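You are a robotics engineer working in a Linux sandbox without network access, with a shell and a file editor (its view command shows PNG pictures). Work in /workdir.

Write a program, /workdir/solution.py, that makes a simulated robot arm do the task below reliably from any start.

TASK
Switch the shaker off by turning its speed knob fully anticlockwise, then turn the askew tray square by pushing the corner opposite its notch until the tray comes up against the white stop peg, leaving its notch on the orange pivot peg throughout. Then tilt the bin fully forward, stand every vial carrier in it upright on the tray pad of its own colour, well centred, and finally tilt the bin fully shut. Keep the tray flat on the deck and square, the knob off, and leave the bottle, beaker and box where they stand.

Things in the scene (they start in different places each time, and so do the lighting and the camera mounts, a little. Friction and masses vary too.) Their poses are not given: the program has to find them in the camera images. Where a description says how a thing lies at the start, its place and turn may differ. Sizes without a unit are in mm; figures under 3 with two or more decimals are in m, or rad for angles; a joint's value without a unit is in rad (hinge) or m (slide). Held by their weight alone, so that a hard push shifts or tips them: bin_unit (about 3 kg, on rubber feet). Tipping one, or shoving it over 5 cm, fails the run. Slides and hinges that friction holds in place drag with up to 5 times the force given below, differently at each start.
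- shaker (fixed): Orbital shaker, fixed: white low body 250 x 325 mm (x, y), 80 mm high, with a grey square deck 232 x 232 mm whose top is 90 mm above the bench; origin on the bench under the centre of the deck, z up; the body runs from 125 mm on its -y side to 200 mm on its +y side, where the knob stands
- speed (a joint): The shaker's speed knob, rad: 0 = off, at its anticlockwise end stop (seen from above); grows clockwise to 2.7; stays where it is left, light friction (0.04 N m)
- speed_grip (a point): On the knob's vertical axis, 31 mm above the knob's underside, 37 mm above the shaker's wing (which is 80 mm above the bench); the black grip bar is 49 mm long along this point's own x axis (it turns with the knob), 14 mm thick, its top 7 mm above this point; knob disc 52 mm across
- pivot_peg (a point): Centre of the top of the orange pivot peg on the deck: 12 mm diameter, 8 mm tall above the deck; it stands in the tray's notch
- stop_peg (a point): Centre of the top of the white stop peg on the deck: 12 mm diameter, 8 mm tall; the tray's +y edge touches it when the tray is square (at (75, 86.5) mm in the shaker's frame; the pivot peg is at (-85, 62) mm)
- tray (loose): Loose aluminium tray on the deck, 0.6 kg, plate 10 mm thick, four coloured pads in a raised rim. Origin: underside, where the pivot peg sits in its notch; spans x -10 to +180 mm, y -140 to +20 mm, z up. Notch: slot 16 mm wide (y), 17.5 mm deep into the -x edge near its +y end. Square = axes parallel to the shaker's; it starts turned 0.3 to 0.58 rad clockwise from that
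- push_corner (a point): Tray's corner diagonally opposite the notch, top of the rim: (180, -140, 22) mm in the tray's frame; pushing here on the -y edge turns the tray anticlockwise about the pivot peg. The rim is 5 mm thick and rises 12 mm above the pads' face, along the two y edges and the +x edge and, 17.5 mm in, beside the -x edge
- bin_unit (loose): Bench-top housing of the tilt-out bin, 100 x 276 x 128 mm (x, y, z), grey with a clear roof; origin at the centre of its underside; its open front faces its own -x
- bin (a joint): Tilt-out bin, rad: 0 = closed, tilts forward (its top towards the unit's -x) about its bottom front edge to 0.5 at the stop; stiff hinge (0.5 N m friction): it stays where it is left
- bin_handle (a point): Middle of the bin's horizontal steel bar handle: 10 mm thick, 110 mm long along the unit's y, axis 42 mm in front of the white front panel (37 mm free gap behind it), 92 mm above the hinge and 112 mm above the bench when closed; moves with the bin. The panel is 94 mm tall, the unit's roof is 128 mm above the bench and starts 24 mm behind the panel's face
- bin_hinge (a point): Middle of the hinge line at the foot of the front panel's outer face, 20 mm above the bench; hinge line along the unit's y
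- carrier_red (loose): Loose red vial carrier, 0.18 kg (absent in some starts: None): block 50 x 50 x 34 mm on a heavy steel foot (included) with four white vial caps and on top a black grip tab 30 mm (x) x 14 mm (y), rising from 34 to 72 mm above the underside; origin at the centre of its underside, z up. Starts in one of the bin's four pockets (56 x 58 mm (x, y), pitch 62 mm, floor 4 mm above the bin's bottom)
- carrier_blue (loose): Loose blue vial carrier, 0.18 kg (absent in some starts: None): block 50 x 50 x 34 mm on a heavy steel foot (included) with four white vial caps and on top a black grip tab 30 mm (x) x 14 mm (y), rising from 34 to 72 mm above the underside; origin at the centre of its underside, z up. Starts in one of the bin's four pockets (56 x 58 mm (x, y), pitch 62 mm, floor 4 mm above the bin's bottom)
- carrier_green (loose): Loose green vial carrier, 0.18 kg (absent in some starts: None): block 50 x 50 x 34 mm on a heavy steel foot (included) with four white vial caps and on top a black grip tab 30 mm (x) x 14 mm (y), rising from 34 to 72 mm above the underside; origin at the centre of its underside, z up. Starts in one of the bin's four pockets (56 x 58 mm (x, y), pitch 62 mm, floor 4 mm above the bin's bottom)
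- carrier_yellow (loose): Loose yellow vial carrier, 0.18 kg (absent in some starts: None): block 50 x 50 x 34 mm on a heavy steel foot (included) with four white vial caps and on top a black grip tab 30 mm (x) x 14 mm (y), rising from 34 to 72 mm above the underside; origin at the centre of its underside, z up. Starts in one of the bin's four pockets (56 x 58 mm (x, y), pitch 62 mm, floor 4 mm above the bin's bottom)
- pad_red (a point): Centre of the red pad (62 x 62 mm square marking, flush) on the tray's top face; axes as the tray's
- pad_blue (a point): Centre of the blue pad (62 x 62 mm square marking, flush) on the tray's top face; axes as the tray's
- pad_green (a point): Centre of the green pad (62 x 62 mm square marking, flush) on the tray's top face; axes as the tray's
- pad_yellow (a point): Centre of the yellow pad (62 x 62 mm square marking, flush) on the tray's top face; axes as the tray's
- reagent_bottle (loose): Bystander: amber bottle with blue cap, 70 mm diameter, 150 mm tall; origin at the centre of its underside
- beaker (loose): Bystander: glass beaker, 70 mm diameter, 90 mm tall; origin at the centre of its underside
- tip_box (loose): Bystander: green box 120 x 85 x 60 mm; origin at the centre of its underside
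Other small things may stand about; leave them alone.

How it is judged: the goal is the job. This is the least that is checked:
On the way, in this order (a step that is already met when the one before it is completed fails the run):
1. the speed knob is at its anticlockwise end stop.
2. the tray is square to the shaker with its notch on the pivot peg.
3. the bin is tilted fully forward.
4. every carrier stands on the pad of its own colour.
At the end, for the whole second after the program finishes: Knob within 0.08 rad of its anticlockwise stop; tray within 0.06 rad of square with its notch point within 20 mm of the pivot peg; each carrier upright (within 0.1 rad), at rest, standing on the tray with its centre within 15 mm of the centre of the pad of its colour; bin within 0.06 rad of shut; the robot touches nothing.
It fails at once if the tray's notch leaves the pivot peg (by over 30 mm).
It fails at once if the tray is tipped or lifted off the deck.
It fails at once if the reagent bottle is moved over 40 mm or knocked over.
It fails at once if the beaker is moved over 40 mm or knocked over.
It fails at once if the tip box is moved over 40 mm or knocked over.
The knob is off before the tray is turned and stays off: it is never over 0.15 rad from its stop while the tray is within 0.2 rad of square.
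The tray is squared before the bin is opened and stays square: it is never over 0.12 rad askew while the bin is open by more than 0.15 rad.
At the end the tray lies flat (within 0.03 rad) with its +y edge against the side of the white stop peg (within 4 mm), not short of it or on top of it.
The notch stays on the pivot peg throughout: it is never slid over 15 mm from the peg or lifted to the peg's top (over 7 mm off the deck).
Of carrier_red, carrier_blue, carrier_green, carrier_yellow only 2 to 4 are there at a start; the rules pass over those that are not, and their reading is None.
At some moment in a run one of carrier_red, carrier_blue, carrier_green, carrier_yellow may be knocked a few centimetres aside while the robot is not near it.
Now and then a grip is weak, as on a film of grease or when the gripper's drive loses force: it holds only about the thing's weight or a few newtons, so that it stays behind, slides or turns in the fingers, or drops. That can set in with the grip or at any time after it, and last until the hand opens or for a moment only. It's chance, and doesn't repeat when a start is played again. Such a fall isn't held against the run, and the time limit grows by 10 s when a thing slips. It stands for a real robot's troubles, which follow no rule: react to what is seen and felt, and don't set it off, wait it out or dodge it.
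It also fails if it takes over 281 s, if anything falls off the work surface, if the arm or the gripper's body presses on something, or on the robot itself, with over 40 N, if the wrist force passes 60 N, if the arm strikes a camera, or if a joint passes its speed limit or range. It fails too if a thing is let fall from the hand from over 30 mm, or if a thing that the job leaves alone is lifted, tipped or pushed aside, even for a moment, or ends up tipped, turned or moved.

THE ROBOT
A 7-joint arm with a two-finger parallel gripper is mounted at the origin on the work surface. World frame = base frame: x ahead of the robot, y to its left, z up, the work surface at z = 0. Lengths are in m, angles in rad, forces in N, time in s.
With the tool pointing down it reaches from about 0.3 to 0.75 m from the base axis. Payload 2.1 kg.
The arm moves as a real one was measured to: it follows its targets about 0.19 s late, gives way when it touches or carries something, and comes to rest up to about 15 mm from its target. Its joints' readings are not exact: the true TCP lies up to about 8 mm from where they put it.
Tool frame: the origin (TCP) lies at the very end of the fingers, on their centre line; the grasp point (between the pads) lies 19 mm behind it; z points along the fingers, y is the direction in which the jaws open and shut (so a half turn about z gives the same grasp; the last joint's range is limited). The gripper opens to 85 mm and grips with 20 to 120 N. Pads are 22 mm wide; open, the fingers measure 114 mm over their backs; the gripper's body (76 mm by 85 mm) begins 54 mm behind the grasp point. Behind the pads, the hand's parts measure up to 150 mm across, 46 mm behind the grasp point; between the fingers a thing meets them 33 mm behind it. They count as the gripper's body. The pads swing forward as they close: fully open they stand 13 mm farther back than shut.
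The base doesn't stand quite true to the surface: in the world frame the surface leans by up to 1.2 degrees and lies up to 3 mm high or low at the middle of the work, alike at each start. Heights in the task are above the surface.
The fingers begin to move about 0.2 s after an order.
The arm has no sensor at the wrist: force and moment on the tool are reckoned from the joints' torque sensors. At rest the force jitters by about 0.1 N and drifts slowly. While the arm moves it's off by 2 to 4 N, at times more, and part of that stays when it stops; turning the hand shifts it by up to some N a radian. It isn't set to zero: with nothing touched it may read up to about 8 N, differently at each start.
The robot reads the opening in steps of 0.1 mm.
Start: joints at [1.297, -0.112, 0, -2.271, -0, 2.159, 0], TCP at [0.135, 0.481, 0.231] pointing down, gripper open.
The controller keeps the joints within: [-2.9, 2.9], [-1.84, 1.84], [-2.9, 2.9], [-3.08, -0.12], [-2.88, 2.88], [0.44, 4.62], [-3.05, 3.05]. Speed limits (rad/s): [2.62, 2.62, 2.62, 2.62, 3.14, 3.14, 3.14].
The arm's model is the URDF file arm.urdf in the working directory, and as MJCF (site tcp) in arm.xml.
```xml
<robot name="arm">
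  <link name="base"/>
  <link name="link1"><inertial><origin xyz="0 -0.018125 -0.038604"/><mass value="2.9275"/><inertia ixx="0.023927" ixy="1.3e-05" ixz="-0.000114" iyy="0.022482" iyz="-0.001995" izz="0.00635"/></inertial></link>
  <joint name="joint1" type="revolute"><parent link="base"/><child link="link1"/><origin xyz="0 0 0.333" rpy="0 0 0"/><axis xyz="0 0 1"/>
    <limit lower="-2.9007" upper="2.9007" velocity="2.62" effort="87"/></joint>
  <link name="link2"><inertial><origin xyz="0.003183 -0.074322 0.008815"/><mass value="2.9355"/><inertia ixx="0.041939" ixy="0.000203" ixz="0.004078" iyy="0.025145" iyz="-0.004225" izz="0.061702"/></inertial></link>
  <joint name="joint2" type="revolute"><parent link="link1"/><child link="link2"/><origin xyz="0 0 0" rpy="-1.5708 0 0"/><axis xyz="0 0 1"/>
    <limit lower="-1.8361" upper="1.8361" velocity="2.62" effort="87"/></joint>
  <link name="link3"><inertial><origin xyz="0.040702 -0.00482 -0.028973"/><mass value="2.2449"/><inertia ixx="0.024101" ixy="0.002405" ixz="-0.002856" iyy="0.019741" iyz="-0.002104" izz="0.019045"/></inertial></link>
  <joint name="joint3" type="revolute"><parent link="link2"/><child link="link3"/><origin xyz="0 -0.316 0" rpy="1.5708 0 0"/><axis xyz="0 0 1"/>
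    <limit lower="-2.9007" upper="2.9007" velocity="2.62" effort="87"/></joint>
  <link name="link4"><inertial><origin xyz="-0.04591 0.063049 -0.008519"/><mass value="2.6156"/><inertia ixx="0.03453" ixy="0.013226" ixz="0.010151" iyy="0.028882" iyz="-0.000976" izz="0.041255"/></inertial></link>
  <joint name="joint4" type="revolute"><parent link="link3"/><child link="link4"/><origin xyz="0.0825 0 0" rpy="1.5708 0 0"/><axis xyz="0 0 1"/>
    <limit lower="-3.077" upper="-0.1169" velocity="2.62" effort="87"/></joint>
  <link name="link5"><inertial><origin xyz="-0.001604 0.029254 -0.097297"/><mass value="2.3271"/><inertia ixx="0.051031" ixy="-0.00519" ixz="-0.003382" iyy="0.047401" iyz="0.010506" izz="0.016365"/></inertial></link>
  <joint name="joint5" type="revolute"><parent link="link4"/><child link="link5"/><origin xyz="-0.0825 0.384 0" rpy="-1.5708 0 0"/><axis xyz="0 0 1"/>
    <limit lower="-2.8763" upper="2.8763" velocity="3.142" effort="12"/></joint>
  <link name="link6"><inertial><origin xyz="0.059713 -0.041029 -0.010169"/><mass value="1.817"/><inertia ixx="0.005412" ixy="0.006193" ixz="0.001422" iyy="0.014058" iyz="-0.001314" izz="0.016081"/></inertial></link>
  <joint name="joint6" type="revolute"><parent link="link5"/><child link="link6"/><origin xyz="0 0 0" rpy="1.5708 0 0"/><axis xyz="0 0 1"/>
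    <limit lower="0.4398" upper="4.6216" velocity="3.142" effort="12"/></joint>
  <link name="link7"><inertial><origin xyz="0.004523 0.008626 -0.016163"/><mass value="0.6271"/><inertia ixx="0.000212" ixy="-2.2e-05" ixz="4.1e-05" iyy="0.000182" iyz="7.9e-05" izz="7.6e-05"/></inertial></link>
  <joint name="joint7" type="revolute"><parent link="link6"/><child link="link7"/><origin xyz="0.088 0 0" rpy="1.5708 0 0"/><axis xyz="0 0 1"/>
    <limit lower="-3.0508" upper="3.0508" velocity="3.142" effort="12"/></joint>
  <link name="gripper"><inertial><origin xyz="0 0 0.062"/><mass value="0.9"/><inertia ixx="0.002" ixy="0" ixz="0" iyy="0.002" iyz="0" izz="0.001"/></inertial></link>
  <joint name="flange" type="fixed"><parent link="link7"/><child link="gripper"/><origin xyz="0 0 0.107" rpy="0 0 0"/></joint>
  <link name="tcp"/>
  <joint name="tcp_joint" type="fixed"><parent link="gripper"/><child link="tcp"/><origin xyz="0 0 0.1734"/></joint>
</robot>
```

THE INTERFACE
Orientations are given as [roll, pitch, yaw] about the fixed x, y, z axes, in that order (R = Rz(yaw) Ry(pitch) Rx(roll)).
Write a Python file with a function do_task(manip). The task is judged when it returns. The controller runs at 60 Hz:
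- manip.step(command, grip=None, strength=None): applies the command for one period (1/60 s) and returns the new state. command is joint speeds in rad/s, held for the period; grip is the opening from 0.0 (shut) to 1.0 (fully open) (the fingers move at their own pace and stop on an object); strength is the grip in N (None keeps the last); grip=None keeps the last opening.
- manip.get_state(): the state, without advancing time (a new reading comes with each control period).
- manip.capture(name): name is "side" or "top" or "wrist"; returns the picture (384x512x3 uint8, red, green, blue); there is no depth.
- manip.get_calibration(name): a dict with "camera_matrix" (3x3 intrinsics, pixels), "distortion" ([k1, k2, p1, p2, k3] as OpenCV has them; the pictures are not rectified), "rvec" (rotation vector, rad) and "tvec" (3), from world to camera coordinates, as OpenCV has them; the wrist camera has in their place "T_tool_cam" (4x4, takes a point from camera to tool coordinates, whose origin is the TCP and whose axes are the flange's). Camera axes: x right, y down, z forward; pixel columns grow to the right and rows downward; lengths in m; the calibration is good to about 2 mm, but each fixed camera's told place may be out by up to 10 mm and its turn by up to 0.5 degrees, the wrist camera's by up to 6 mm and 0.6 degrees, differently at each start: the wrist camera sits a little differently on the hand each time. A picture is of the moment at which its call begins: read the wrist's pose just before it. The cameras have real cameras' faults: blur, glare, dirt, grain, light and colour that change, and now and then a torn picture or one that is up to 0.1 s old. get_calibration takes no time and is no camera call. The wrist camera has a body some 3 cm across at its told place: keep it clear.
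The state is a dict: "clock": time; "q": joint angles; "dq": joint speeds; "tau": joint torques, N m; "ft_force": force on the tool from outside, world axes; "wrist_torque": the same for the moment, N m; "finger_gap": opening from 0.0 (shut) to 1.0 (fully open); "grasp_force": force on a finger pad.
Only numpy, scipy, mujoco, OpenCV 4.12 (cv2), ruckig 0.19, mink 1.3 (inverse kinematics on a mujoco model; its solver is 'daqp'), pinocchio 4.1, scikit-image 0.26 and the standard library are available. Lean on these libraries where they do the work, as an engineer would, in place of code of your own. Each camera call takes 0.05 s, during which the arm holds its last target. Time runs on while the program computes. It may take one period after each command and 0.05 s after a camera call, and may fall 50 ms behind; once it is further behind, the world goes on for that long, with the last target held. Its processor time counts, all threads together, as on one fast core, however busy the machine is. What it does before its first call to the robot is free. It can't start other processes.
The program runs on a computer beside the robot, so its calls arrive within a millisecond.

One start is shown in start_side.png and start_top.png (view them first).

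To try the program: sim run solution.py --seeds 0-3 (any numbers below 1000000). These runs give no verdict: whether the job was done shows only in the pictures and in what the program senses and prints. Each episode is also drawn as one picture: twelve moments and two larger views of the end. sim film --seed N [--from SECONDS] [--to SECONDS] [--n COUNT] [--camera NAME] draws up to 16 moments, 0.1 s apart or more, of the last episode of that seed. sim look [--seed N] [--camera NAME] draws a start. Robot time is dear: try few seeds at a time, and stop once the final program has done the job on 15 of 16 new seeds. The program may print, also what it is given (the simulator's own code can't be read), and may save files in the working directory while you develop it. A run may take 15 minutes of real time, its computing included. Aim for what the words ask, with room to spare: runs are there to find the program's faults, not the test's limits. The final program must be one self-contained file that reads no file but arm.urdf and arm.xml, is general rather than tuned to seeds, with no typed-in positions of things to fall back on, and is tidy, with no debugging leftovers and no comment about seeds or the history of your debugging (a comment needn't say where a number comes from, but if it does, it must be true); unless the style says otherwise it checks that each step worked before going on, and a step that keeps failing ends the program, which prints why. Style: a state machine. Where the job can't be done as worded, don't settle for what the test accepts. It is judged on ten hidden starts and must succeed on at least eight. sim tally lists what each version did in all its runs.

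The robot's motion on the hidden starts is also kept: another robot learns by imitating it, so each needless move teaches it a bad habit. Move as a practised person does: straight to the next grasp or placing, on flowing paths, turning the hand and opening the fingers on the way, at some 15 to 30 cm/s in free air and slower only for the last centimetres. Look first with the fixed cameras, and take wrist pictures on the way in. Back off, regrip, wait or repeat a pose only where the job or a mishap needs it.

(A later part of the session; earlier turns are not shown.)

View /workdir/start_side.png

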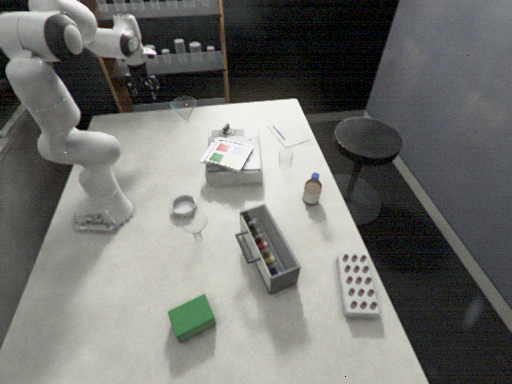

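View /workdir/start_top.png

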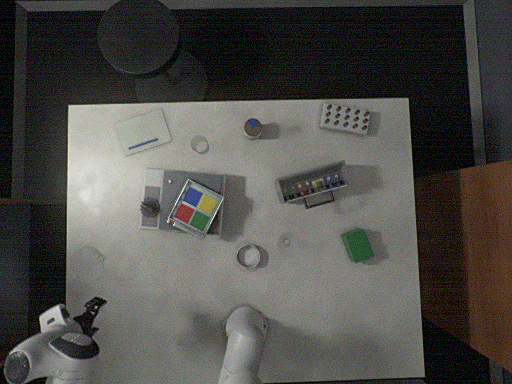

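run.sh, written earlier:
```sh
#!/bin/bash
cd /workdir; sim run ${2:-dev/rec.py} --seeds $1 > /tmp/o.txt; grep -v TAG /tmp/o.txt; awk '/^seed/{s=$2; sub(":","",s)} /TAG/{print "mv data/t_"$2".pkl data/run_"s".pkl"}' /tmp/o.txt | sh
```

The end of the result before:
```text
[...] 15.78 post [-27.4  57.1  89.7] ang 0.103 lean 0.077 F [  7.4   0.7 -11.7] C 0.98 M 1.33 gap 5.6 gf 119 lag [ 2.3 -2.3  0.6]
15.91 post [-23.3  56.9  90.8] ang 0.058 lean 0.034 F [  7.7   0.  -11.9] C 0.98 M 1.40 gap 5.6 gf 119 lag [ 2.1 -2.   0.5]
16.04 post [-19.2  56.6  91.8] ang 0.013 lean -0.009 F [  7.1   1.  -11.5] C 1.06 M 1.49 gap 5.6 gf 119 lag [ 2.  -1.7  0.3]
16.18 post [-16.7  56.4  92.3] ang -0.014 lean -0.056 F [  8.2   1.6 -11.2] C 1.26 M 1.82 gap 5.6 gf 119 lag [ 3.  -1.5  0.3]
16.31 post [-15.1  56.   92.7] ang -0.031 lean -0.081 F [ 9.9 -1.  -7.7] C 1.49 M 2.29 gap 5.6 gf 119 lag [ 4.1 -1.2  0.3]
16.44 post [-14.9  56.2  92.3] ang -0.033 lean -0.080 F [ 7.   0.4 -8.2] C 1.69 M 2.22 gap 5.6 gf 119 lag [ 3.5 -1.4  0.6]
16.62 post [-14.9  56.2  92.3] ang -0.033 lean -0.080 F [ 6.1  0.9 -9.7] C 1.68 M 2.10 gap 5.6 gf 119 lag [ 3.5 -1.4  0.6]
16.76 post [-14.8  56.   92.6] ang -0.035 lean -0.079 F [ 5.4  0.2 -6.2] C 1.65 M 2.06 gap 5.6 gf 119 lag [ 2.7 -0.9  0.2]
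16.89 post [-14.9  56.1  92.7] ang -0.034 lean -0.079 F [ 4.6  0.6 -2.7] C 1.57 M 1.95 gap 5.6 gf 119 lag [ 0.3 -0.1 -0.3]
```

```bash
cd /workdir; python - <<'E'
import sys; sys.path.insert(0,'dev')
from show import *
o=[]
for s in (4,5):
    d=load(s); n=len(d['pics']); print([(i,round(p.t,1)) for i,p in enumerate(d['pics'])]); o+=[shown(d,i,k=1.2) for i in (3,n-11,n-8,n-5,n-4,n-3)]
grid(o,3)
E
```

View /tmp/a.png

```text
[(0, 0.0), (1, 0.1), (2, 3.4), (3, 3.5), (4, 4.8), (5, 4.8), (6, 4.9), (7, 9.6), (8, 11.8), (9, 11.8), (10, 11.9), (11, 16.6), (12, 18.9), (13, 18.9), (14, 19.0)]
[(0, 0.0), (1, 0.1), (2, 3.4), (3, 3.4), (4, 4.7), (5, 4.8), (6, 4.8), (7, 9.6), (8, 11.8), (9, 11.8), (10, 11.9), (11, 16.6), (12, 18.8), (13, 18.9), (14, 18.9)]
```

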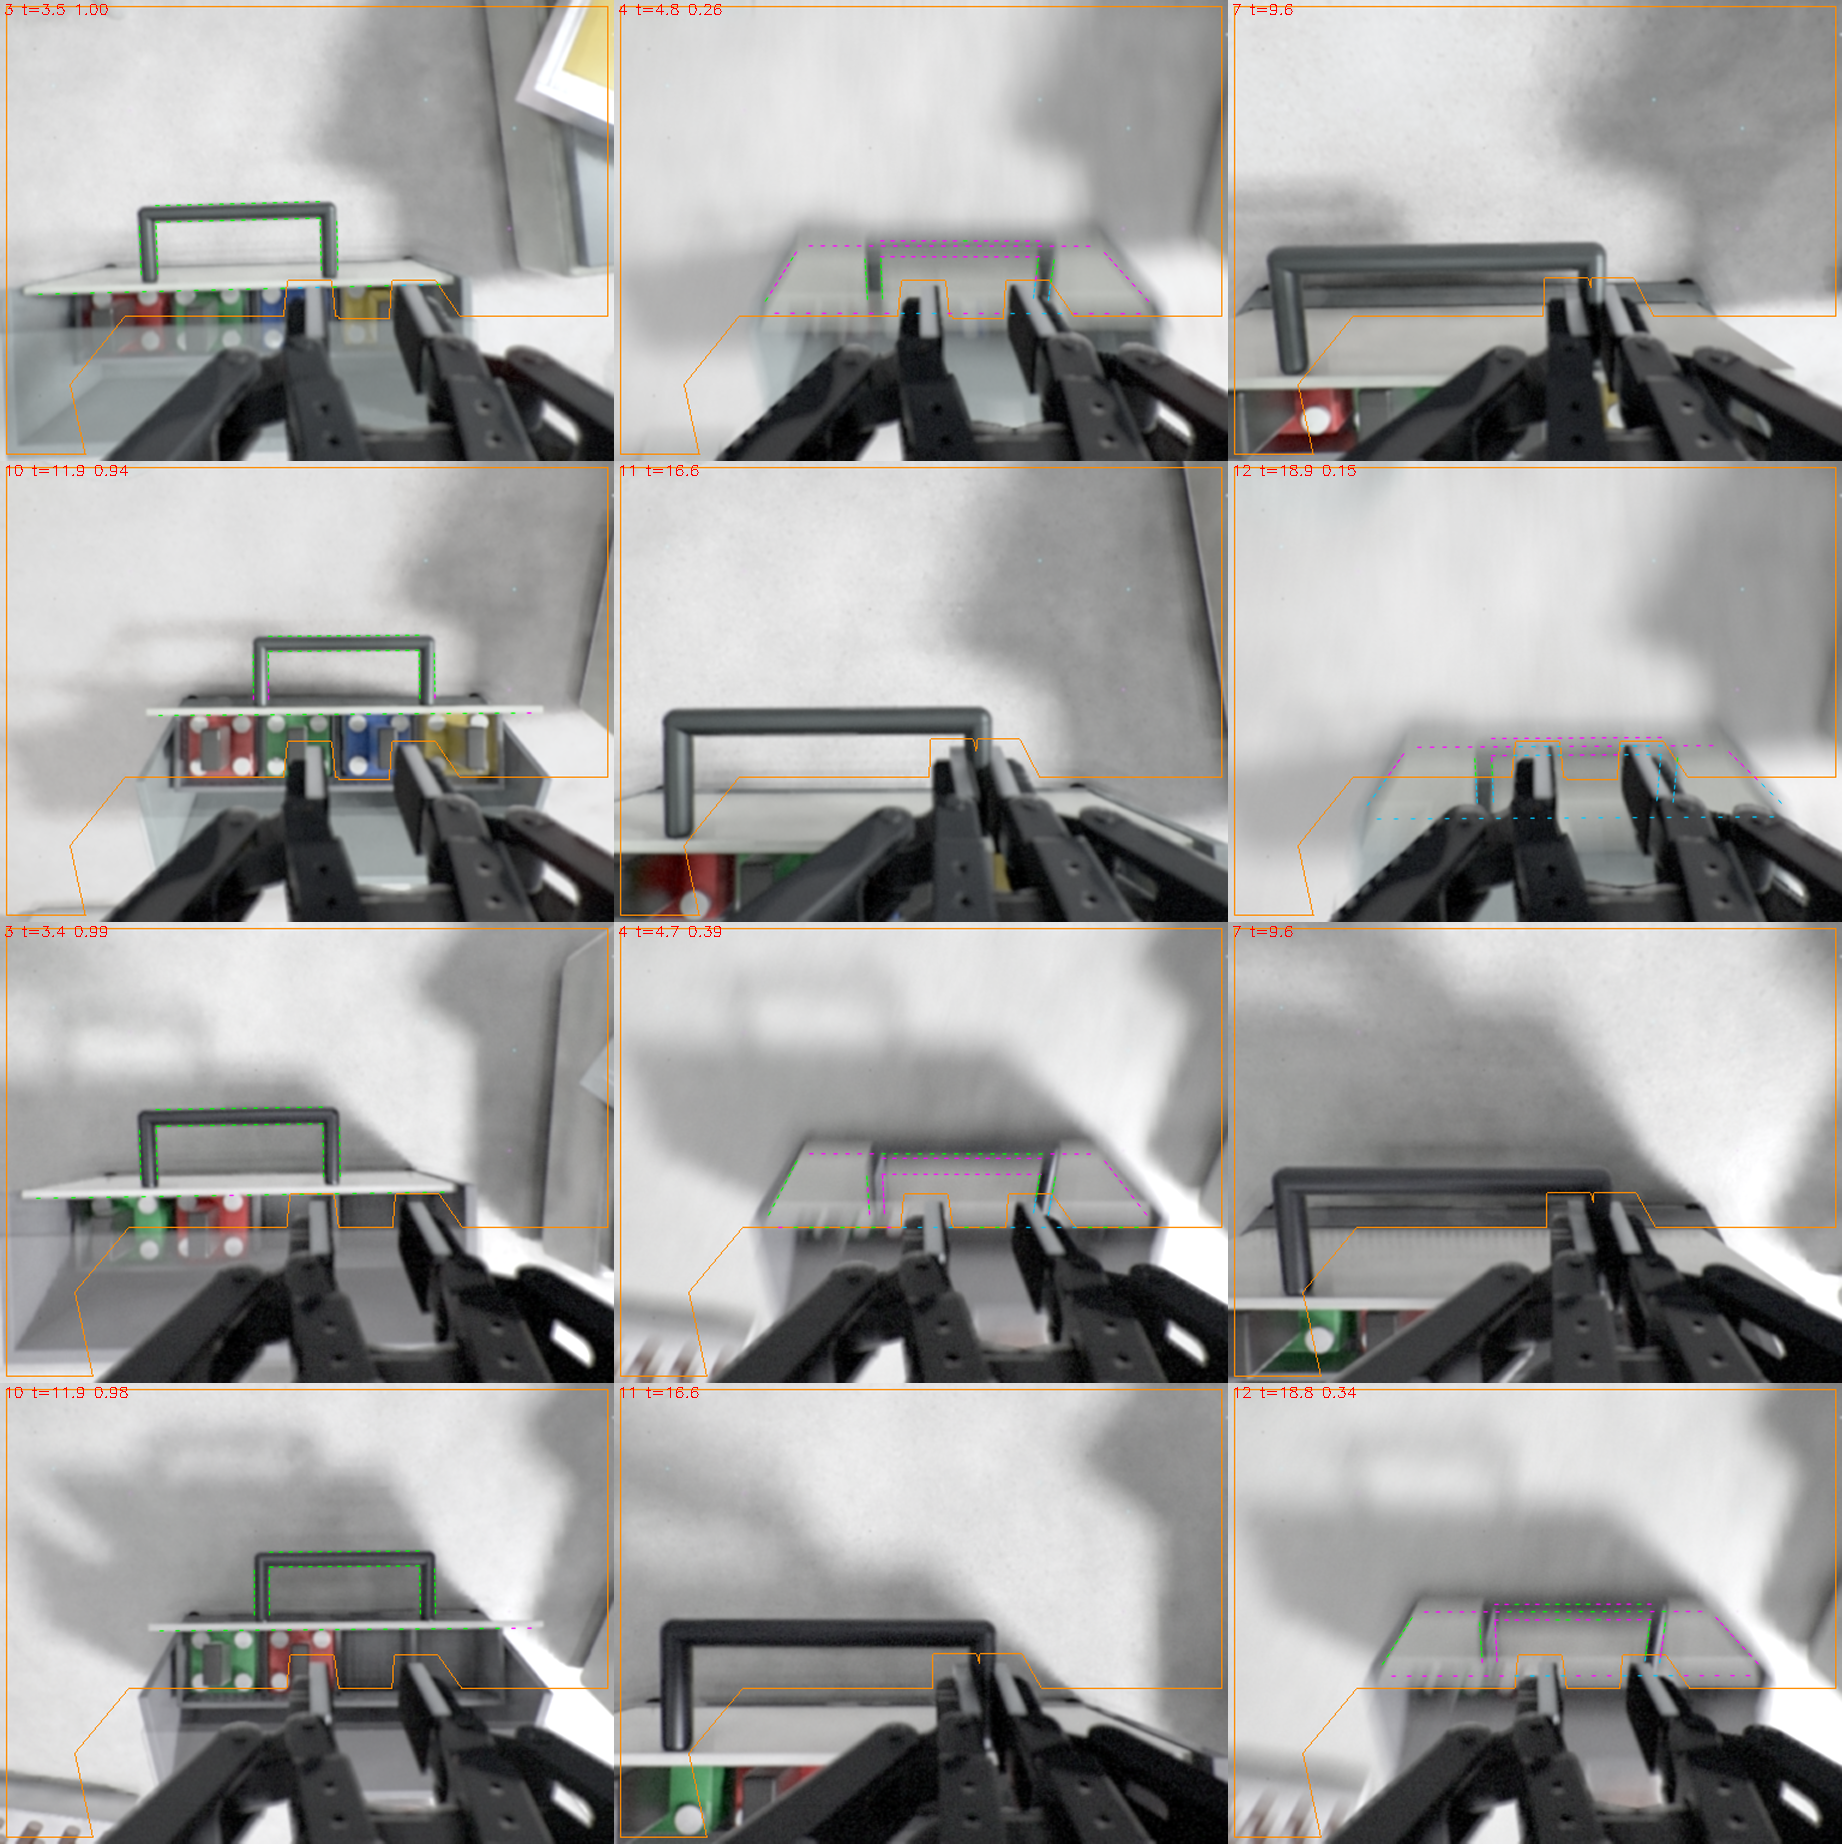

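```bash
cd /workdir; python - <<'E'
import sys; sys.path.insert(0,'dev')
from show import *
np.set_printoptions(precision=2)
d=load(4); L=d['log']
for a,b in zip(L[:-1:4],L[1::4]):
    if 17.4<b['clock']<19.2 or 2.2<b['clock']<3.6: print('%.2f'%b['clock'],(b['target']-a['target'])*60,b['dq'],(b['lag']*1e3).round(),b['trim'])
E
```

```text
2.26 [-0.57  0.52  0.05  0.62 -0.08 -0.24  0.15] [-0.61  0.43  0.08  0.48 -0.   -0.19  0.06] [ 0. -1.  1.] [-0.41 -0.99  0.84  0.3   0.44 -0.38 -0.17]
2.33 [-0.54  0.54  0.04  0.66 -0.09 -0.26  0.17] [-0.58  0.45  0.08  0.52 -0.   -0.21  0.1 ] [ 1. -3.  1.] [-0.52 -1.02  0.8   0.32  0.4  -0.37 -0.15]
2.39 [-0.52  0.57  0.04  0.7  -0.1  -0.28  0.19] [-0.56  0.48  0.07  0.56 -0.04 -0.22  0.13] [ 1. -4.  0.] [-0.67 -1.04  0.7   0.33  0.33 -0.35 -0.14]
2.46 [-0.49  0.59  0.04  0.75 -0.09 -0.3   0.21] [-0.55  0.51  0.05  0.6  -0.07 -0.24  0.16] [ 1. -4.  0.] [-0.84 -1.05  0.57  0.35  0.24 -0.34 -0.12]
2.52 [-0.46  0.61  0.03  0.8  -0.09 -0.32  0.24] [-0.53  0.53  0.04  0.64 -0.08 -0.25  0.17] [ 1. -4.  0.] [-1.   -1.06  0.44  0.36  0.15 -0.32 -0.11]
2.59 [-0.42  0.63  0.03  0.84 -0.09 -0.34  0.26] [-0.51  0.55  0.03  0.69 -0.08 -0.27  0.19] [ 1. -3.  0.] [-1.14 -1.06  0.34  0.38  0.08 -0.3  -0.09]
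2.66 [-0.39  0.66  0.03  0.9  -0.09 -0.37  0.28] [-0.48  0.58  0.03  0.73 -0.08 -0.29  0.21] [ 1. -2.  0.] [-1.23 -1.07  0.26  0.41  0.04 -0.29 -0.08]
2.73 [-0.36  0.68  0.02  0.95 -0.09 -0.4   0.3 ] [-0.45  0.6   0.03  0.77 -0.08 -0.31  0.23] [ 1. -1.  0.] [-1.28 -1.08  0.23  0.44  0.   -0.27 -0.08]
2.79 [-0.34  0.71  0.01  1.02 -0.09 -0.43  0.31] [-0.42  0.62  0.03  0.82 -0.08 -0.34  0.26] [ 1. -0.  0.] [-1.3  -1.09  0.22  0.48 -0.02 -0.25 -0.07]
2.86 [-0.31  0.75 -0.01  1.1  -0.09 -0.47  0.32] [-0.39  0.64  0.02  0.87 -0.09 -0.36  0.28] [1. 0. 1.] [-1.3  -1.12  0.22  0.52 -0.03 -0.24 -0.06]
2.92 [-0.21  0.57 -0.    0.92 -0.11 -0.4   0.33] [-0.36  0.67  0.01  0.92 -0.09 -0.39  0.3 ] [1. 0. 1.] [-1.29 -1.14  0.22  0.58 -0.05 -0.22 -0.05]
2.99 [-0.15  0.4  -0.01  0.71 -0.1  -0.31  0.27] [-0.32  0.68  0.    0.97 -0.09 -0.41  0.31] [ 1. -0.  1.] [-1.29 -1.17  0.22  0.64 -0.06 -0.19 -0.05]
3.06 [-0.08  0.18 -0.01  0.39 -0.07 -0.18  0.18] [-0.28  0.66 -0.    0.96 -0.09 -0.4   0.3 ] [1. 0. 1.] [-1.29 -1.2   0.22  0.69 -0.07 -0.17 -0.05]
3.12 [-0.09  0.13 -0.01  0.26 -0.02 -0.12  0.08] [-0.23  0.58 -0.    0.87 -0.08 -0.35  0.27] [0. 0. 1.] [-1.28 -1.22  0.24  0.73 -0.06 -0.16 -0.05]
3.19 [-0.05  0.01 -0.01 -0.02  0.04  0.01  0.  ] [-0.17  0.46  0.    0.7  -0.06 -0.28  0.21] [-0.  1.  0.] [-1.25 -1.23  0.27  0.74 -0.04 -0.18 -0.05]
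3.26 [-0.02 -0.16 -0.04 -0.4   0.19  0.26 -0.09] [-0.11  0.32 -0.    0.51 -0.03 -0.21  0.15] [-1.  1. -0.] [-1.22 -1.21  0.3   0.71 -0.01 -0.22 -0.06]
3.33 [-0.03 -0.24 -0.   -0.66  0.03  0.73 -0.1 ] [-0.07  0.19  0.    0.28 -0.   -0.1   0.09] [-1.  0. -1.] [-1.21 -1.16  0.32  0.65  0.01 -0.27 -0.06]
3.39 [ 0.02 -0.   -0.07 -0.28  0.06  0.12 -0.27] [-0.03  0.06  0.    0.02  0.   -0.01  0.03] [-2.  0. -2.] [-1.2  -1.05  0.32  0.55  0.02 -0.34 -0.07]
3.56 [-0.05  0.1  -0.   -0.02  0.02  0.12 -0.03] [ 0.   -0.    0.   -0.15  0.    0.12 -0.  ] [-0.  1. -4.] [-1.16 -0.66  0.34  0.27  0.03 -0.36 -0.07]
17.43 [ 0.02  0.13  0.    0.47 -0.01 -0.4   0.04] [-0.02 -0.    0.02  0.36  0.   -0.38  0.  ] [-2.  5.  0.] [ 0.01 -1.07  0.43  0.97  0.35  0.2  -0.1 ]
17.49 [ 0.01  0.1   0.    0.35 -0.01 -0.3   0.02] [-0.    0.01  0.02  0.41 -0.   -0.43  0.  ] [-2.  4. -0.] [ 0.15 -1.01  0.65  0.89  0.43  0.08 -0.11]
17.56 [ 0.    0.05  0.    0.17 -0.01 -0.16  0.03] [-0.    0.03  0.03  0.43 -0.   -0.41  0.  ] [-1.  3. -1.] [ 0.26 -0.93  0.83  0.81  0.5  -0.01 -0.12]
17.62 [-0.03 -0.61 -0.02 -0.48 -0.01  0.36 -0.06] [ 0.    0.04  0.03  0.38 -0.   -0.35  0.  ] [-1.  1. -2.] [ 0.31 -0.82  0.92  0.73  0.54 -0.09 -0.12]
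17.69 [-0.01 -0.86 -0.07 -0.83 -0.06  0.77 -0.19] [-0.    0.03  0.01  0.25 -0.   -0.19  0.  ] [-2.  0. -2.] [ 0.31 -0.7   0.95  0.63  0.55 -0.14 -0.12]
17.76 [-0.05 -1.12 -0.02 -1.27 -0.13  1.11 -0.09] [-0.01 -0.04  0.    0.11  0.    0.   -0.  ] [-4. -0. -2.] [ 0.28 -0.58  0.94  0.5   0.56 -0.22 -0.11]
17.82 [-0.07 -1.41 -0.04 -1.71 -0.07  1.44 -0.11] [-0.02 -0.18  0.   -0.06  0.    0.26  0.  ] [-8. -0. -3.] [ 0.22 -0.43  0.9   0.19  0.54 -0.34 -0.11]
17.89 [-0.1  -1.66 -0.05 -2.05 -0.06  1.72 -0.14] [-0.05 -0.44  0.   -0.38  0.    0.68 -0.04] [-17.   0.  -7.] [ 0.15 -0.17  0.83 -0.5   0.51 -0.56 -0.11]
17.96 [-0.11 -1.86 -0.04 -2.3  -0.08  1.94 -0.14] [-0.08 -0.76  0.   -0.82 -0.    1.05 -0.08] [-30.   1. -13.] [ 0.05  0.32  0.72 -1.8   0.44 -1.   -0.12]
18.02 [-0.12 -1.96 -0.03 -2.4  -0.09  1.38 -0.14] [-0.12 -1.08 -0.   -1.13 -0.03  1.47 -0.12] [-43.   2. -21.] [-0.05  1.16  0.57 -3.8   0.33 -1.74 -0.13]
18.09 [-0.13 -0.57 -0.02 -2.37 -0.08  0.68 -0.13] [-0.14 -1.3  -0.02 -1.2  -0.06  1.67 -0.14] [-61.   6. -37.] [-0.14  2.63  0.4  -4.    0.2  -2.97 -0.14]
18.16 [-0.13 -0.5  -0.   -2.26 -0.06  0.62 -0.12] [-0.15 -1.43 -0.03 -1.2  -0.06  1.26 -0.16] [-77.  10. -62.] [-0.19  4.    0.26 -4.    0.09 -4.   -0.15]
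18.23 [-0.12 -0.38  0.02 -0.74 -0.03  0.92 -0.11] [-0.16 -1.51 -0.03 -1.22 -0.06  0.88 -0.16] [-82.  13. -90.] [-0.2   4.    0.17 -4.   -0.   -4.   -0.15]
18.29 [-0.1  -0.19  0.04 -0.41 -0.01  0.69 -0.08] [-0.15 -1.44 -0.02 -1.33 -0.04  0.65 -0.16] [ -78.   14. -114.] [-0.16  4.    0.14 -4.   -0.06 -4.   -0.16]
18.36 [-0.06  0.04 -0.   -0.12  0.09  0.39 -0.1 ] [-0.14 -1.18  0.   -1.51 -0.03  0.65 -0.14] [ -67.   14. -124.] [-0.11  4.    0.14 -4.   -0.1  -4.   -0.16]
18.43 [-0.05  0.26 -0.03  0.16  0.21  0.09 -0.14] [-0.09 -0.8   0.   -1.68 -0.01  0.6  -0.11] [ -54.   11. -113.] [-0.08  4.    0.15 -4.   -0.12 -4.   -0.17]
18.49 [-0.02  0.46 -0.    0.41  0.06 -0.11 -0.03] [-0.05 -0.36  0.   -1.82  0.    0.49 -0.07] [-35.   7. -79.] [-0.08  4.    0.13 -4.   -0.14 -4.   -0.17]
18.56 [-0.02  0.12 -0.01  0.59  0.03 -0.16 -0.01] [-0.02  0.08  0.   -1.65 -0.    0.61 -0.04] [ -6.  -0. -27.] [-0.13  4.    0.09 -4.   -0.15 -3.99 -0.17]
18.62 [-0.03 -0.14 -0.01  0.68  0.02 -0.31 -0.01] [-0.    0.34  0.   -1.02  0.    0.6  -0.01] [25. -7. 20.] [-0.2   3.55  0.02 -3.3  -0.16 -3.32 -0.17]
18.69 [-0.03 -0.38  0.    0.7   0.02 -0.12 -0.03] [-0.    0.32 -0.   -0.26  0.    0.43 -0.  ] [ 46. -12.  49.] [-0.29  1.58 -0.04 -0.58 -0.17 -2.01 -0.17]
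18.76 [ 0.   -0.21 -0.01  0.7   0.02 -0.7  -0.01] [-0.01  0.07 -0.    0.29 -0.    0.2  -0.  ] [ 47. -12.  58.] [-0.38 -1.12 -0.11  2.95 -0.18 -0.54 -0.16]
18.82 [ 0.02 -0.46 -0.01 -0.69 -0.02  0.37  0.04] [-0.03 -0.13 -0.    0.67  0.    0.01 -0.01] [31. -8. 48.] [-0.45 -3.62 -0.18  4.   -0.19  0.64 -0.16]
```

```bash
cd /workdir; cat > dev/ed.py <<'E'
s=open('/workdir/solution.py').read()
def rep(a,b):
    global s
    assert s.count(a)==1,(s.count(a),a)
    s=s.replace(a,b)
def between(a,b,new):
    global s
    i=s.index(a); j=s.index(b,i); s=s[:i]+new+s[j:]
def save(): open('/workdir/solution.py','w').write(s)
E
python - <<'E'
import sys; sys.path.insert(0,'dev')
from ed import *
rep('''        command = np.clip((wanted - self.target) / DT, rate - 0.7, rate + 0.7).clip(-2.5, 2.5)
''','''        # What the target missed while it was held is made up over the next few periods.
        command = (wanted - self.wanted) / dt
        command = np.clip(command + 0.3 * ((wanted - self.target) / DT - command), -2.5, 2.5)
        self.wanted = wanted
''')
rep('''        self.ik.update(self.target)
''','''        self.wanted = self.target.copy()
        self.ik.update(self.target)
''')
rep('''        length = max(np.linalg.norm(move[:3]), 0.15 * abs(move[3]), 0.25 * np.linalg.norm(move[4:]), 1e-5)
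''','''        tip, wrist = np.linalg.norm((hand - self.goal)[:3] @ [[0, 0], [0, 0], [0, 0.28], [1, 1]], axis=0)
        length = max(tip, wrist, 0.15 * abs(move[3]), 0.3 * np.linalg.norm(move[4:]), 1e-5)
''')
between('    def swing(','# ------------------------------------------------------------------ pictures','''    def swing(self, hand_at, angle_now, start, stop, radius, speed, give, load=(0, 0, 0)):
        """Drive something along an arc up to its end stop; returns the angle that was reached.

        The arm acts as a spring. The stop is felt when the hand stalls and falls `give` farther
        behind the plan than it was while moving. A jam or a slipping grip ends the swing as well.
        """
        sign = np.sign(stop - start)
        slow = start + sign * max(sign * (stop - start) - 0.03, 0)
        self.yielding, self.push = True, np.array(load, float)
        rest, lags, slowed = self.force.copy(), [0.0], False
        self.follow(hand_at, start, slow, radius, speed)
        while self.time_left > -0.3:
            if not slowed and self.time_left < 0.22:
                slowed = True
                self.follow(hand_at, slow, stop + sign * 0.15, radius, 0.4 * speed)
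            self.step()
            angle = angle_now()
            to_go = sign * (stop - angle)
            tangent = sign * (hand_at(angle + 0.01) - hand_at(angle))[:3, 3]
            tangent /= np.linalg.norm(tangent)
            lag, stalled = self.lag @ tangent, self.velocity[:3] @ tangent < 0.2 * speed
            if to_go > 0.05:
                lags.append(lag)
            elif to_go < -0.03 or stalled and lag > np.median(lags[-25:]) + give:
                break
            if np.linalg.norm(self.lag) > 0.01 + 3 * give or np.linalg.norm(self.force - rest) > 30:
                break
        self.relax()
        return angle


''')
rep('''        self.wait(1.2, stopped)
''','''        self.wait(1.2, stopped)
        self.relax()
''')
between("PANEL_TOP =","BIN =","POST = at(-18, 55, 92)      # middle of the post that carries the handle's +y end\n")
rep("line((0, 126, 0), (0, 0, 0), LIGHT, 12))","line((0, 126, 0), (0, 70, 0), LIGHT, 10))")
rep("TAB = at(z=49)      # where the fingertips take a carrier\n","""TAB = at(z=49)      # where the fingertips take a carrier

# The hand leans this much less than the open bin: leaning fully would straighten the wrist
# into its singularity.
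SLANT = 0.3
""")
between("    def turn_knob","def do_task",'''    def turn_knob(self):
        arm = self.arm
        if 10 < arm.grasp(40) < 19:
            arm.follow(self.knob_hand, self.speed, 0.12, 0.15, 0.26)
            arm.run(0.3)
            arm.follow(self.knob_hand, 0.12, -0.2, 0.15, 0.04)
            turning = arm.torque[2]
            arm.run(until=lambda: turning - arm.torque[2] > 0.4)
            print('knob', yaw_of(np.linalg.inv(self.knob_hand(0)) @ arm.hand), arm.gap)
            arm.relax()
        arm.release(50)
        arm.go(arm.goal @ at(z=60), 0.2)
        arm.run(0.3)
        for _ in range(3):
            speed = self.measure_speed(self.glance(), self.shaker @ KNOB)
            print('speed', speed)
            if speed is not None and speed < 0.05:
                return self.push_tray
            arm.wait(0.15)
        self.speed = self.speed if speed is None else speed
        return self.retry(self.reach_knob, "the knob is not off")

    # -------------------------------------------------------------- tray

    def push_tray(self):
        arm = self.arm
        square = self.shaker @ PIVOT

        def pushing(angle):
            # The fingers creep towards the pivot, so that their friction keeps the notch on its peg.
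            return square @ frame(yaw=angle) @ at(162 - 14 * angle, -153, 8, yaw=np.pi / 2)

        def angle_now():
            x, y = (np.linalg.inv(square) @ arm.hand)[:2, 3]
            return np.arctan2(y, x) + np.arcsin(0.153 / np.hypot(x, y))

        arm.opening, arm.strength = 0, 80
        start = yaw_of(np.linalg.inv(square) @ self.tray) - 0.07
        arm.go(pushing(start) @ at(z=65))
        arm.run(0.45)
        arm.go(pushing(start), 0.15)
        arm.run(0.1)
        print('tray', arm.swing(pushing, angle_now, start, 0.0, 0.17, 0.08, give=0.005))
        arm.go(arm.goal @ at(x=-8), 0.1)
        arm.wait(0.15)
        arm.yielding = False
        arm.go(arm.goal @ at(z=85), 0.25)
        arm.run(0.45)
        return self.check_tray

    def check_tray(self):
        """Look with the top camera once the arm is clear of the tray, on its way to the bin."""
        arm = self.arm
        arm.opening = 34
        arm.go(self.post_hand(0) @ at(z=110))
        arm.run(0.35)
        pic = self.top.shoot()
        shaker, _ = fit_flat(pic, self.shaker, SHAKER)
        trays = [shaker @ PIVOT @ frame(yaw=angle) for angle in np.arange(-0.6, 0.05, 0.04)]
        self.tray_from_top, quality = fit_flat(pic, best_of(pic, lambda T: moved(T, PADS), trays, 1.0), PADS)
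        if quality < 0.5:
            return self.retry(self.check_tray, "the top camera does not show the tray")
        askew = yaw_of(np.linalg.inv(shaker) @ self.tray_from_top)
        print('askew', askew, quality)
        if abs(askew) > 0.035:
            self.tray = self.shaker @ PIVOT @ frame(yaw=askew)
            return self.retry(self.push_tray, "the tray is not square")
        self.tray = self.shaker @ PIVOT
        return self.open_bin

    # -------------------------------------------------------------- bin

    def post_hand(self, angle):
        return tilted(self.hinge, angle) @ POST @ at(pitch=SLANT) @ at(z=-14)

    def measure_bin(self, pic, angles, play):
        """Fit the bin at one of `angles`, its hinge within about `play` mm: (post, quality, hinge, angle)."""
        angle = best_of(pic, lambda a: moved(tilted(self.hinge, a), BIN), angles, 3.0)

        def frames(p):
            hinge = self.hinge @ frame(p[:3], p[3], 0, p[4])
            return hinge, tilted(hinge, angle + p[5])

        from_front = (np.linalg.inv(tilted(self.hinge, angle)) @ pic.pose)[0, 3] < -0.08
        outline = np.vstack([BIN, PANEL_FACE]) if from_front else BIN
        spread = [play / 1000, play / 1000, play / 2000, 0.04, 0.008, 0.1 if len(angles) > 1 else 0.003]
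        p, quality = fit(pic, lambda p: moved(frames(p)[1], outline), spread, search=min(5 * play, 30))
        hinge, bin_frame = frames(p)
        if quality > 0.5:
            self.read_pockets(pic, bin_frame)
        return bin_frame @ POST, quality, hinge, angle + p[5]

    def read_pockets(self, pic, bin_frame):
        for number, pocket in enumerate(POCKETS):
            seen = pocket_hues(pic, bin_frame @ pocket)
            if seen is not None:
                self.pockets[number] = seen

    def in_bin(self):
        """The carriers seen in the bin, in the order of PAD: colour -> pocket number."""
        strongest = np.where(self.pockets == self.pockets.max(1, keepdims=True), self.pockets, 0)
        return {colour: strongest[:, k].argmax() for k, colour in enumerate(PAD)
                if colour not in self.standing and strongest[:, k].max() > 0.14}

    def tilt_bin(self, stop, load):
        """Turn the bin to an end stop; True if it got there.

        The hinge is stiff enough for a pull or push on the bar to tip or shove the unit. A firm
        grip along one of the bar's posts lets the wrist turn the bin instead, while `load`
        (N, in the unit's axes) helps it along and keeps the unit on its feet.
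        """
        arm = self.arm
        arm.opening = 34
        self.approach(self.post_hand(self.bin_angle), 110, 35)
        angles, play = (ANY_ANGLE, 3) if self.bin_touched else ([0.0], 12)
        _, q, self.hinge, start = self.sight(lambda pic: self.measure_bin(pic, angles, play), "the bin")
        arm.go(self.post_hand(start) @ at(z=25), 0.15)
        arm.run(0.3)
        arm.go(self.post_hand(start), 0.08)
        arm.run(0.1)
        self.bin_angle, self.bin_touched = start, True
        if 3 < arm.grasp(120) < 13:
            def bearing():
                x, _, z = (np.linalg.inv(self.hinge) @ arm.hand @ at(z=14))[:3, 3]
                return np.arctan2(-x, z)
            offset = start - bearing()
            self.bin_angle = arm.swing(self.post_hand, lambda: bearing() + offset, start, stop, 0.093, 0.04,
                                       give=0.0018, load=self.hinge[:3, :3] @ load)
        print('bin', q, start, self.bin_angle, arm.gap)
        arm.release(34)
        arm.go(arm.goal @ at(z=75), 0.2)
        arm.run(0.35)
        reached, self.bin_angle = abs(self.bin_angle - stop) < 0.055, np.clip(self.bin_angle, 0, BIN_OPEN)
        return reached

    def open_bin(self):
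        if not self.tilt_bin(BIN_OPEN, load=(-3, 0, -2)):
            return self.retry(self.open_bin, "the bin did not come fully forward")
        return self.choose

    def shut_bin(self):
        if not self.tilt_bin(0.0, load=(4, 0, -11)):
            return self.retry(self.shut_bin, "the bin did not shut")
        return self.check_shut

    def check_shut(self):
        self.arm.go(self.hinge @ at(-30, 20, 200), 0.2)
        self.arm.run(0.15)
        _, q, self.hinge, self.bin_angle = self.sight(lambda pic: self.measure_bin(pic, ANY_ANGLE, 4), "the bin")
        print('angle', q, self.bin_angle)
        if self.bin_angle > 0.04:
            return self.retry(self.shut_bin, "the bin did not shut")
        self.watch_tray()
        return self.choose

    # -------------------------------------------------------------- carriers

    def pad(self, colour):
        return self.tray @ at(*PAD[colour], 10)

    def misplacement(self, colour):
        return np.linalg.norm((self.pad(colour) - self.standing[colour])[:3, 3])

    def blocked(self, colour):
        """Whether another carrier stands in the way on this colour's pad."""
        for other, carrier in self.standing.items():
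            relative = np.linalg.inv(self.pad(colour)) @ carrier
            if other != colour and (abs(relative[:2, 3]) < 0.029 + 0.025 * abs(relative[:2, :2]).sum(1)).all():
                return True
        return False

    def watch_tray(self):
        """See from the top camera whether a carrier has been knocked off its pad's centre."""
        pic = self.top.shoot()
        to_top = self.tray_from_top @ np.linalg.inv(self.tray)
        for colour, carrier in self.standing.items():
            found, quality = fit_flat(pic, to_top @ carrier, CARRIER[colour])
            print('top', colour, (np.linalg.inv(to_top @ carrier) @ found)[:2, 3] * 1000, round(quality, 2))
            if quality < 0.6 or np.linalg.norm((found - to_top @ carrier)[:3, 3]) > 0.005:
                found, score = search_carrier(pic, colour, to_top @ carrier, 54, np.arange(-1.5, 1.6, 0.3))
                found, quality = fit_flat(pic, found, CARRIER[colour])
                print('  moved', colour, (np.linalg.inv(to_top @ carrier) @ found)[:2, 3] * 1000, yaw_of(np.linalg.inv(carrier) @ found), round(score, 2), round(quality, 2))
                self.standing[colour] = np.linalg.inv(to_top) @ found

    def choose(self):
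        """Strays come first, then the carriers in the bin, far pads before near ones."""
        strays = [colour for colour in self.standing if self.misplacement(colour) > 0.007]
        todo = sorted(strays, key=self.blocked) + list(self.in_bin())
        print(self.pockets.max(1).round(2), todo)
        if todo:
            self.colour = todo[0]
            return self.pick_stray if strays else self.pick_from_bin
        if self.bin_angle > 0.04:
            return self.shut_bin
        self.arm.run()
        return None

    def pick_from_bin(self):
        arm, colour = self.arm, self.colour
        number = self.in_bin()[colour]
        pocket = tilted(self.hinge, BIN_OPEN) @ POCKETS[number]
        grip = TAB @ at(pitch=SLANT)

        def measure(pic):
            _, quality, hinge, angle = self.measure_bin(pic, ANY_ANGLE, 3)
            carrier, seen = fit_frame(pic, tilted(hinge, angle) @ POCKETS[number], CARRIER[colour],
                                      (3, 4, 0.5, 0.04, 0.01, 0.01), search=13)
            return carrier, min(quality, seen), angle

        arm.opening = 30
        self.approach(pocket @ grip, 105, 35)
        carrier, quality, self.bin_angle = self.sight(measure, f"the {colour} carrier")
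        print('pick', colour, quality, self.bin_angle, (np.linalg.inv(pocket) @ carrier)[:3, 3] * 1000)
        if self.bin_angle < BIN_OPEN - 0.045:
            return self.retry(self.open_bin, "the bin did not come fully forward")
        self.pockets[number] = 0
        return self.take(carrier, grip, 112)

    def pick_stray(self):
        arm, colour = self.arm, self.colour
        guess = self.standing.pop(colour)
        guess = guess @ frame(yaw=wrap(yaw_of(guess), np.pi) - yaw_of(guess))

        def measure(pic):
            found, _ = search_carrier(pic, colour, guess, 15, np.arange(-0.45, 0.5, 0.15))
            return fit_frame(pic, found, CARRIER[colour], (4, 4, 3, 0.1, 0.03, 0.03))

        arm.opening = 30
        self.approach(guess @ TAB, 100, 35)
        carrier, _ = self.sight(measure, f"the {colour} carrier")
        return self.take(carrier, TAB, 20)

    def take(self, carrier, grip, lift):
        """Grip a carrier by its tab and draw it `lift` mm along its own axis."""
        arm = self.arm
        arm.go(carrier @ grip @ at(z=25), 0.15)
        arm.run(0.3)
        arm.go(carrier @ grip, 0.08)
        arm.run(0.1)
        arm.grasp(60)
        self.source, self.held = carrier, np.linalg.inv(arm.hand) @ carrier
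        self.held[1, 3] = 0
        arm.go(frame(lift / 1000 * carrier[:3, 2]) @ arm.goal, 0.18)
        arm.wait(0.3)
        arm.yielding = False
        arm.run(0.3)
        self.watch_tray()
        return self.place

    def measure_pad(self, pic, colour, carriers):
        for carrier in carriers:
            hide_carrier(pic, carrier)
        outline = moved(np.linalg.inv(at(*PAD[colour], 10)), PADS)
        return fit_frame(pic, self.pad(colour), outline, (6, 6, 3, 0.015, 0.003, 0.003), search=15)

    def place(self):
        arm, colour = self.arm, self.colour

        def measure(pic):
            hand = pic.pose @ np.linalg.inv(self.wrist.mount)
            carrier, seen = fit_frame(pic, hand @ self.held, CARRIER[colour], (4, 1, 4, 0.01, 0.05, 0.01), search=10)
            pad, quality = self.measure_pad(pic, colour, [carrier, *self.standing.values()])
            return pad, min(quality, seen), np.linalg.inv(hand) @ carrier

        over = self.pad(colour) @ at(z=88) @ np.linalg.inv(self.held)
        arm.go(frame(UP * (over - arm.goal)[2, 3]) @ arm.goal, 0.2)
        arm.go(over)
        arm.run(0.3)
        arm.go(frame(-0.035 * UP) @ over, 0.05)
        arm.wait(0.25)
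        pad, quality, held = self.sight(measure, f"the {colour} pad")
        print('place', quality, (pad - self.pad(colour))[:3, 3] * 1000, (np.linalg.inv(self.held) @ held)[:3, 3] * 1000, (np.linalg.inv(self.held) @ held)[0, 2], arm.gap)
        self.tray, self.held = pad @ np.linalg.inv(at(*PAD[colour], 10)), held
        arm.go(pad @ at(z=6) @ np.linalg.inv(held), 0.13)
        arm.run(0.2)
        arm.go(pad @ at(z=-12) @ np.linalg.inv(held), 0.025)
        carrying = arm.force[2]
        arm.run(until=lambda: arm.force[2] - carrying > 2.5 and arm.velocity[2] > -0.008)
        print('down', (np.linalg.inv(pad) @ arm.hand @ held)[:3, 3] * 1000)
        arm.relax()
        arm.release(30)
        arm.go(frame(0.07 * UP) @ arm.goal, 0.2)
        arm.run(0.3)
        pic = self.glance()
        carrier, seen = fit_frame(pic, pad, CARRIER[colour], (6, 6, 1, 0.05, 0.01, 0.01), search=15)
        seen_pad, quality = self.measure_pad(pic, colour, [carrier, *self.standing.values()])
        self.standing[colour] = pad @ np.linalg.inv(seen_pad) @ carrier
        print('stands', (np.linalg.inv(seen_pad) @ carrier)[:3, 3] * 1000, seen, quality)
        return self.choose


''')
rep("BIN_OPEN = 0.5\n","BIN_OPEN = 0.5\nANY_ANGLE = np.linspace(0, BIN_OPEN, 21)\n")
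rep("        self.tries = {}\n","        self.tries = {}\n        self.bin_angle, self.bin_touched = 0.0, False\n")
save()
E
sed -i 's/^np.set_printoptions(precision=4/np.set_printoptions(precision=1,legacy="1.25"/; s/%m.get_state()\[.clock.\],\*a)/%m.get_state()["clock"],*[round(float(x),3) if isinstance(x,float) else x for x in a])/' dev/rec.py;  time dev/run.sh 0-3
```

```text
seed 0: ran (42.66 s, 0.29 s of it while the program computed)
  peaks (forces smoothed over 0.04 s; joint_speed as a share of its limit): {'wrist_N': 18.08, 'joint_speed': 0.56}
  printed:
    [5.7] knob 0.034 12.732
    [6.6] speed 0.008
    [10.0] tray -0.016
    [12.0] askew 0.012 0.993
    [15.9] bin 0.985 0.0 0.532 5.486
    [16.7] [0.4 0.  0.  0.6] ['blue', 'green']
    [18.1] pick blue 0.667 0.546 [-5.7  1.8  2.2]
    [23.2] place 0.886 [-4.1 -9.3 -3.7] [-0.3 -0.4 -0.7] 0.035 12.629
    [24.2] down [-0.9  1.9  2.4]
    [25.1] stands [ 1.1 -0.2  0.1] 0.732 1.0
    [25.1] [0.4 0.  0.  0. ] ['green']
    [27.3] pick green 0.731 0.478 [-2.7  3.4 -0.5]
    [29.5] top blue [ 0.3 -0.6] 0.86
    [31.4] place 0.889 [-1.2  1.8 -1.1] [ 1.4 -0.2 -1.1] -0.011 12.732
    [32.5] down [0.3 0.  0.9]
    [33.4] stands [ 2.6 -2.2 -0.6] 0.694 0.831
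    [33.4] [0. 0. 0. 0.] []
    [39.0] bin 0.887 0.499 -0.008 5.383
    [41.1] angle 0.963 -0.007
    [41.2] top blue [-1.1  0.8] 0.86
    [41.2] top green [0.  1.1] 0.8
    [41.2] [0. 0. 0. 0.] []
seed 1: ran (3.98 s, 0.18 s of it while the program computed)
  peaks (forces smoothed over 0.04 s; joint_speed as a share of its limit): {'wrist_N': 1.34, 'joint_speed': 0.35}
  printed:
    [2.7] Stopped: cannot make out the shaker
seed 2: ran (49.64 s, 0.33 s of it while the program computed)
  peaks (forces smoothed over 0.04 s; joint_speed as a share of its limit): {'wrist_N': 18.29, 'joint_speed': 0.56}
  printed:
    [5.4] knob 0.028 12.732
    [6.2] speed 0.017
    [10.2] tray -0.008
    [11.9] askew 0.005 0.813
    [15.9] bin 0.968 -0.0 0.533 5.797
    [16.7] [0.3 0.5 0.  0.4] ['red', 'blue', 'green']
    [17.8] pick red 0.726 0.493 [-2.2  4.  -1. ]
    [22.1] place 0.859 [-1.6 -4.9 -2.9] [ 1.1  0.3 -0.5] -0.001 12.732
    [23.2] down [-0.3 -0.2 -1.4]
    [24.0] stands [ 1.4 -0.7  1.3] 0.75 0.951
    [24.0] [0.4 0.  0.  0.3] ['blue', 'green']
    [25.9] pick blue 0.714 0.467 [-1.7  3.3 -1.5]
    [28.1] top red [ 0.3 -0.1] 0.85
    [30.0] place 0.86 [-0.4 -1.2 -0.3] [ 1.6  0.6 -0.5] -0.027 12.732
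    [31.1] down [-0.4 -0.5 -2.3]
    [32.0] stands [ 1.2 -0.5  0.2] 0.774 0.966
    [32.0] [0.  0.  0.  0.4] ['green']
    [34.4] pick green 0.759 0.488 [-5.2  1.9  1.5]
    [36.6] top red [-0.1 -1.3] 0.87
    [36.6] top blue [0.5 1. ] 0.82
    [38.8] place 0.767 [-0.6  0.4  0.2] [ 1.3  0.4 -0.8] -0.004 12.629
    [39.9] down [0.6 0.2 0.1]
    [40.8] stands [ 1.9 -1.1  0.7] 0.739 0.795
    [40.8] [0. 0. 0. 0.] []
    [46.0] bin 0.953 0.496 0.006 5.693
    [48.1] angle 0.945 -0.004
    [48.1] top red [-0.6 -0.8] 0.85
    [48.1] top blue [-0.2  1.3] 0.8
    [48.1] top green [ 0.5 -0.4] 0.81
    [48.1] [0. 0. 0. 0.] []
seed 3: ran (53.69 s, 0.34 s of it while the program computed)
  peaks (forces smoothed over 0.04 s; joint_speed as a share of its limit): {'wrist_N': 18.74, 'joint_speed': 0.56}
  printed:
    [5.9] knob 0.034 12.939
    [6.8] speed 0.025
    [10.7] tray -0.016
    [13.1] askew 0.006 1.0
    [17.0] bin 0.988 0.0 0.531 5.693
    [17.8] [0.5 0.1 0.5 1.1] ['red', 'green', 'yellow']
    [19.2] pick red 0.798 0.523 [-2.6  3.7  0.7]
    [24.4] place 0.892 [-2.4 -7.4 -1.7] [ 0.2  0.2 -0.4] 0.021 12.732
    [25.5] down [-0.6  0.7 -0.7]
    [26.4] stands [ 1.  -0.8  0.6] 0.826 1.0
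    [26.4] [0.6 0.1 0.6 0. ] ['green', 'yellow']
    [29.2] pick green 0.852 0.516 [-1.3  3.8 -0.2]
    [31.4] top red [ 0.7 -0.1] 0.87
    [34.0] place 0.825 [-1.6 -0.9 -0. ] [0.2 0.1 1.5] 0.012 12.732
    [35.0] down [-0.3  0.3 -0. ]
    [35.9] stands [ 0.9 -1.3  0.6] 0.774 0.966
    [35.9] [0.5 0.1 0.  0.1] ['yellow']
    [38.0] pick yellow 0.758 0.492 [ 0.7  8.2 -2. ]
    [40.3] top red [-1. -1.] 0.87
    [40.3] top green [0.5 0. ] 0.87
    [42.4] place 0.755 [-0.5 -1.4 -1.7] [0.9 0.4 0.7] -0.009 12.836
    [43.2] down [ 2.4 -0.2  6.5]
    [44.1] stands [ 2.  -1.9  0.3] 0.747 0.994
    [44.1] [0.  0.1 0.1 0.1] []
    [49.9] bin 0.815 0.468 -0.023 5.59
    [52.1] angle 0.959 -0.001
    [52.1] top red [-1.1 -2.5] 0.87
    [52.1] top green [-0.  -1.3] 0.89
    [52.1] top yellow [ 0.7 -0.4] 0.86
    [52.1] [0. 0. 0. 0.] []
seed 0 drawn, picture: /workdir/pics/film_39_0.png
seed 1 drawn, picture: /workdir/pics/film_39_1.png
seed 2 drawn, picture: /workdir/pics/film_39_2.png
seed 3 drawn, picture: /workdir/pics/film_39_3.png
4 run

real	1m10.937s
user	0m0.059s
sys	0m0.016s
```

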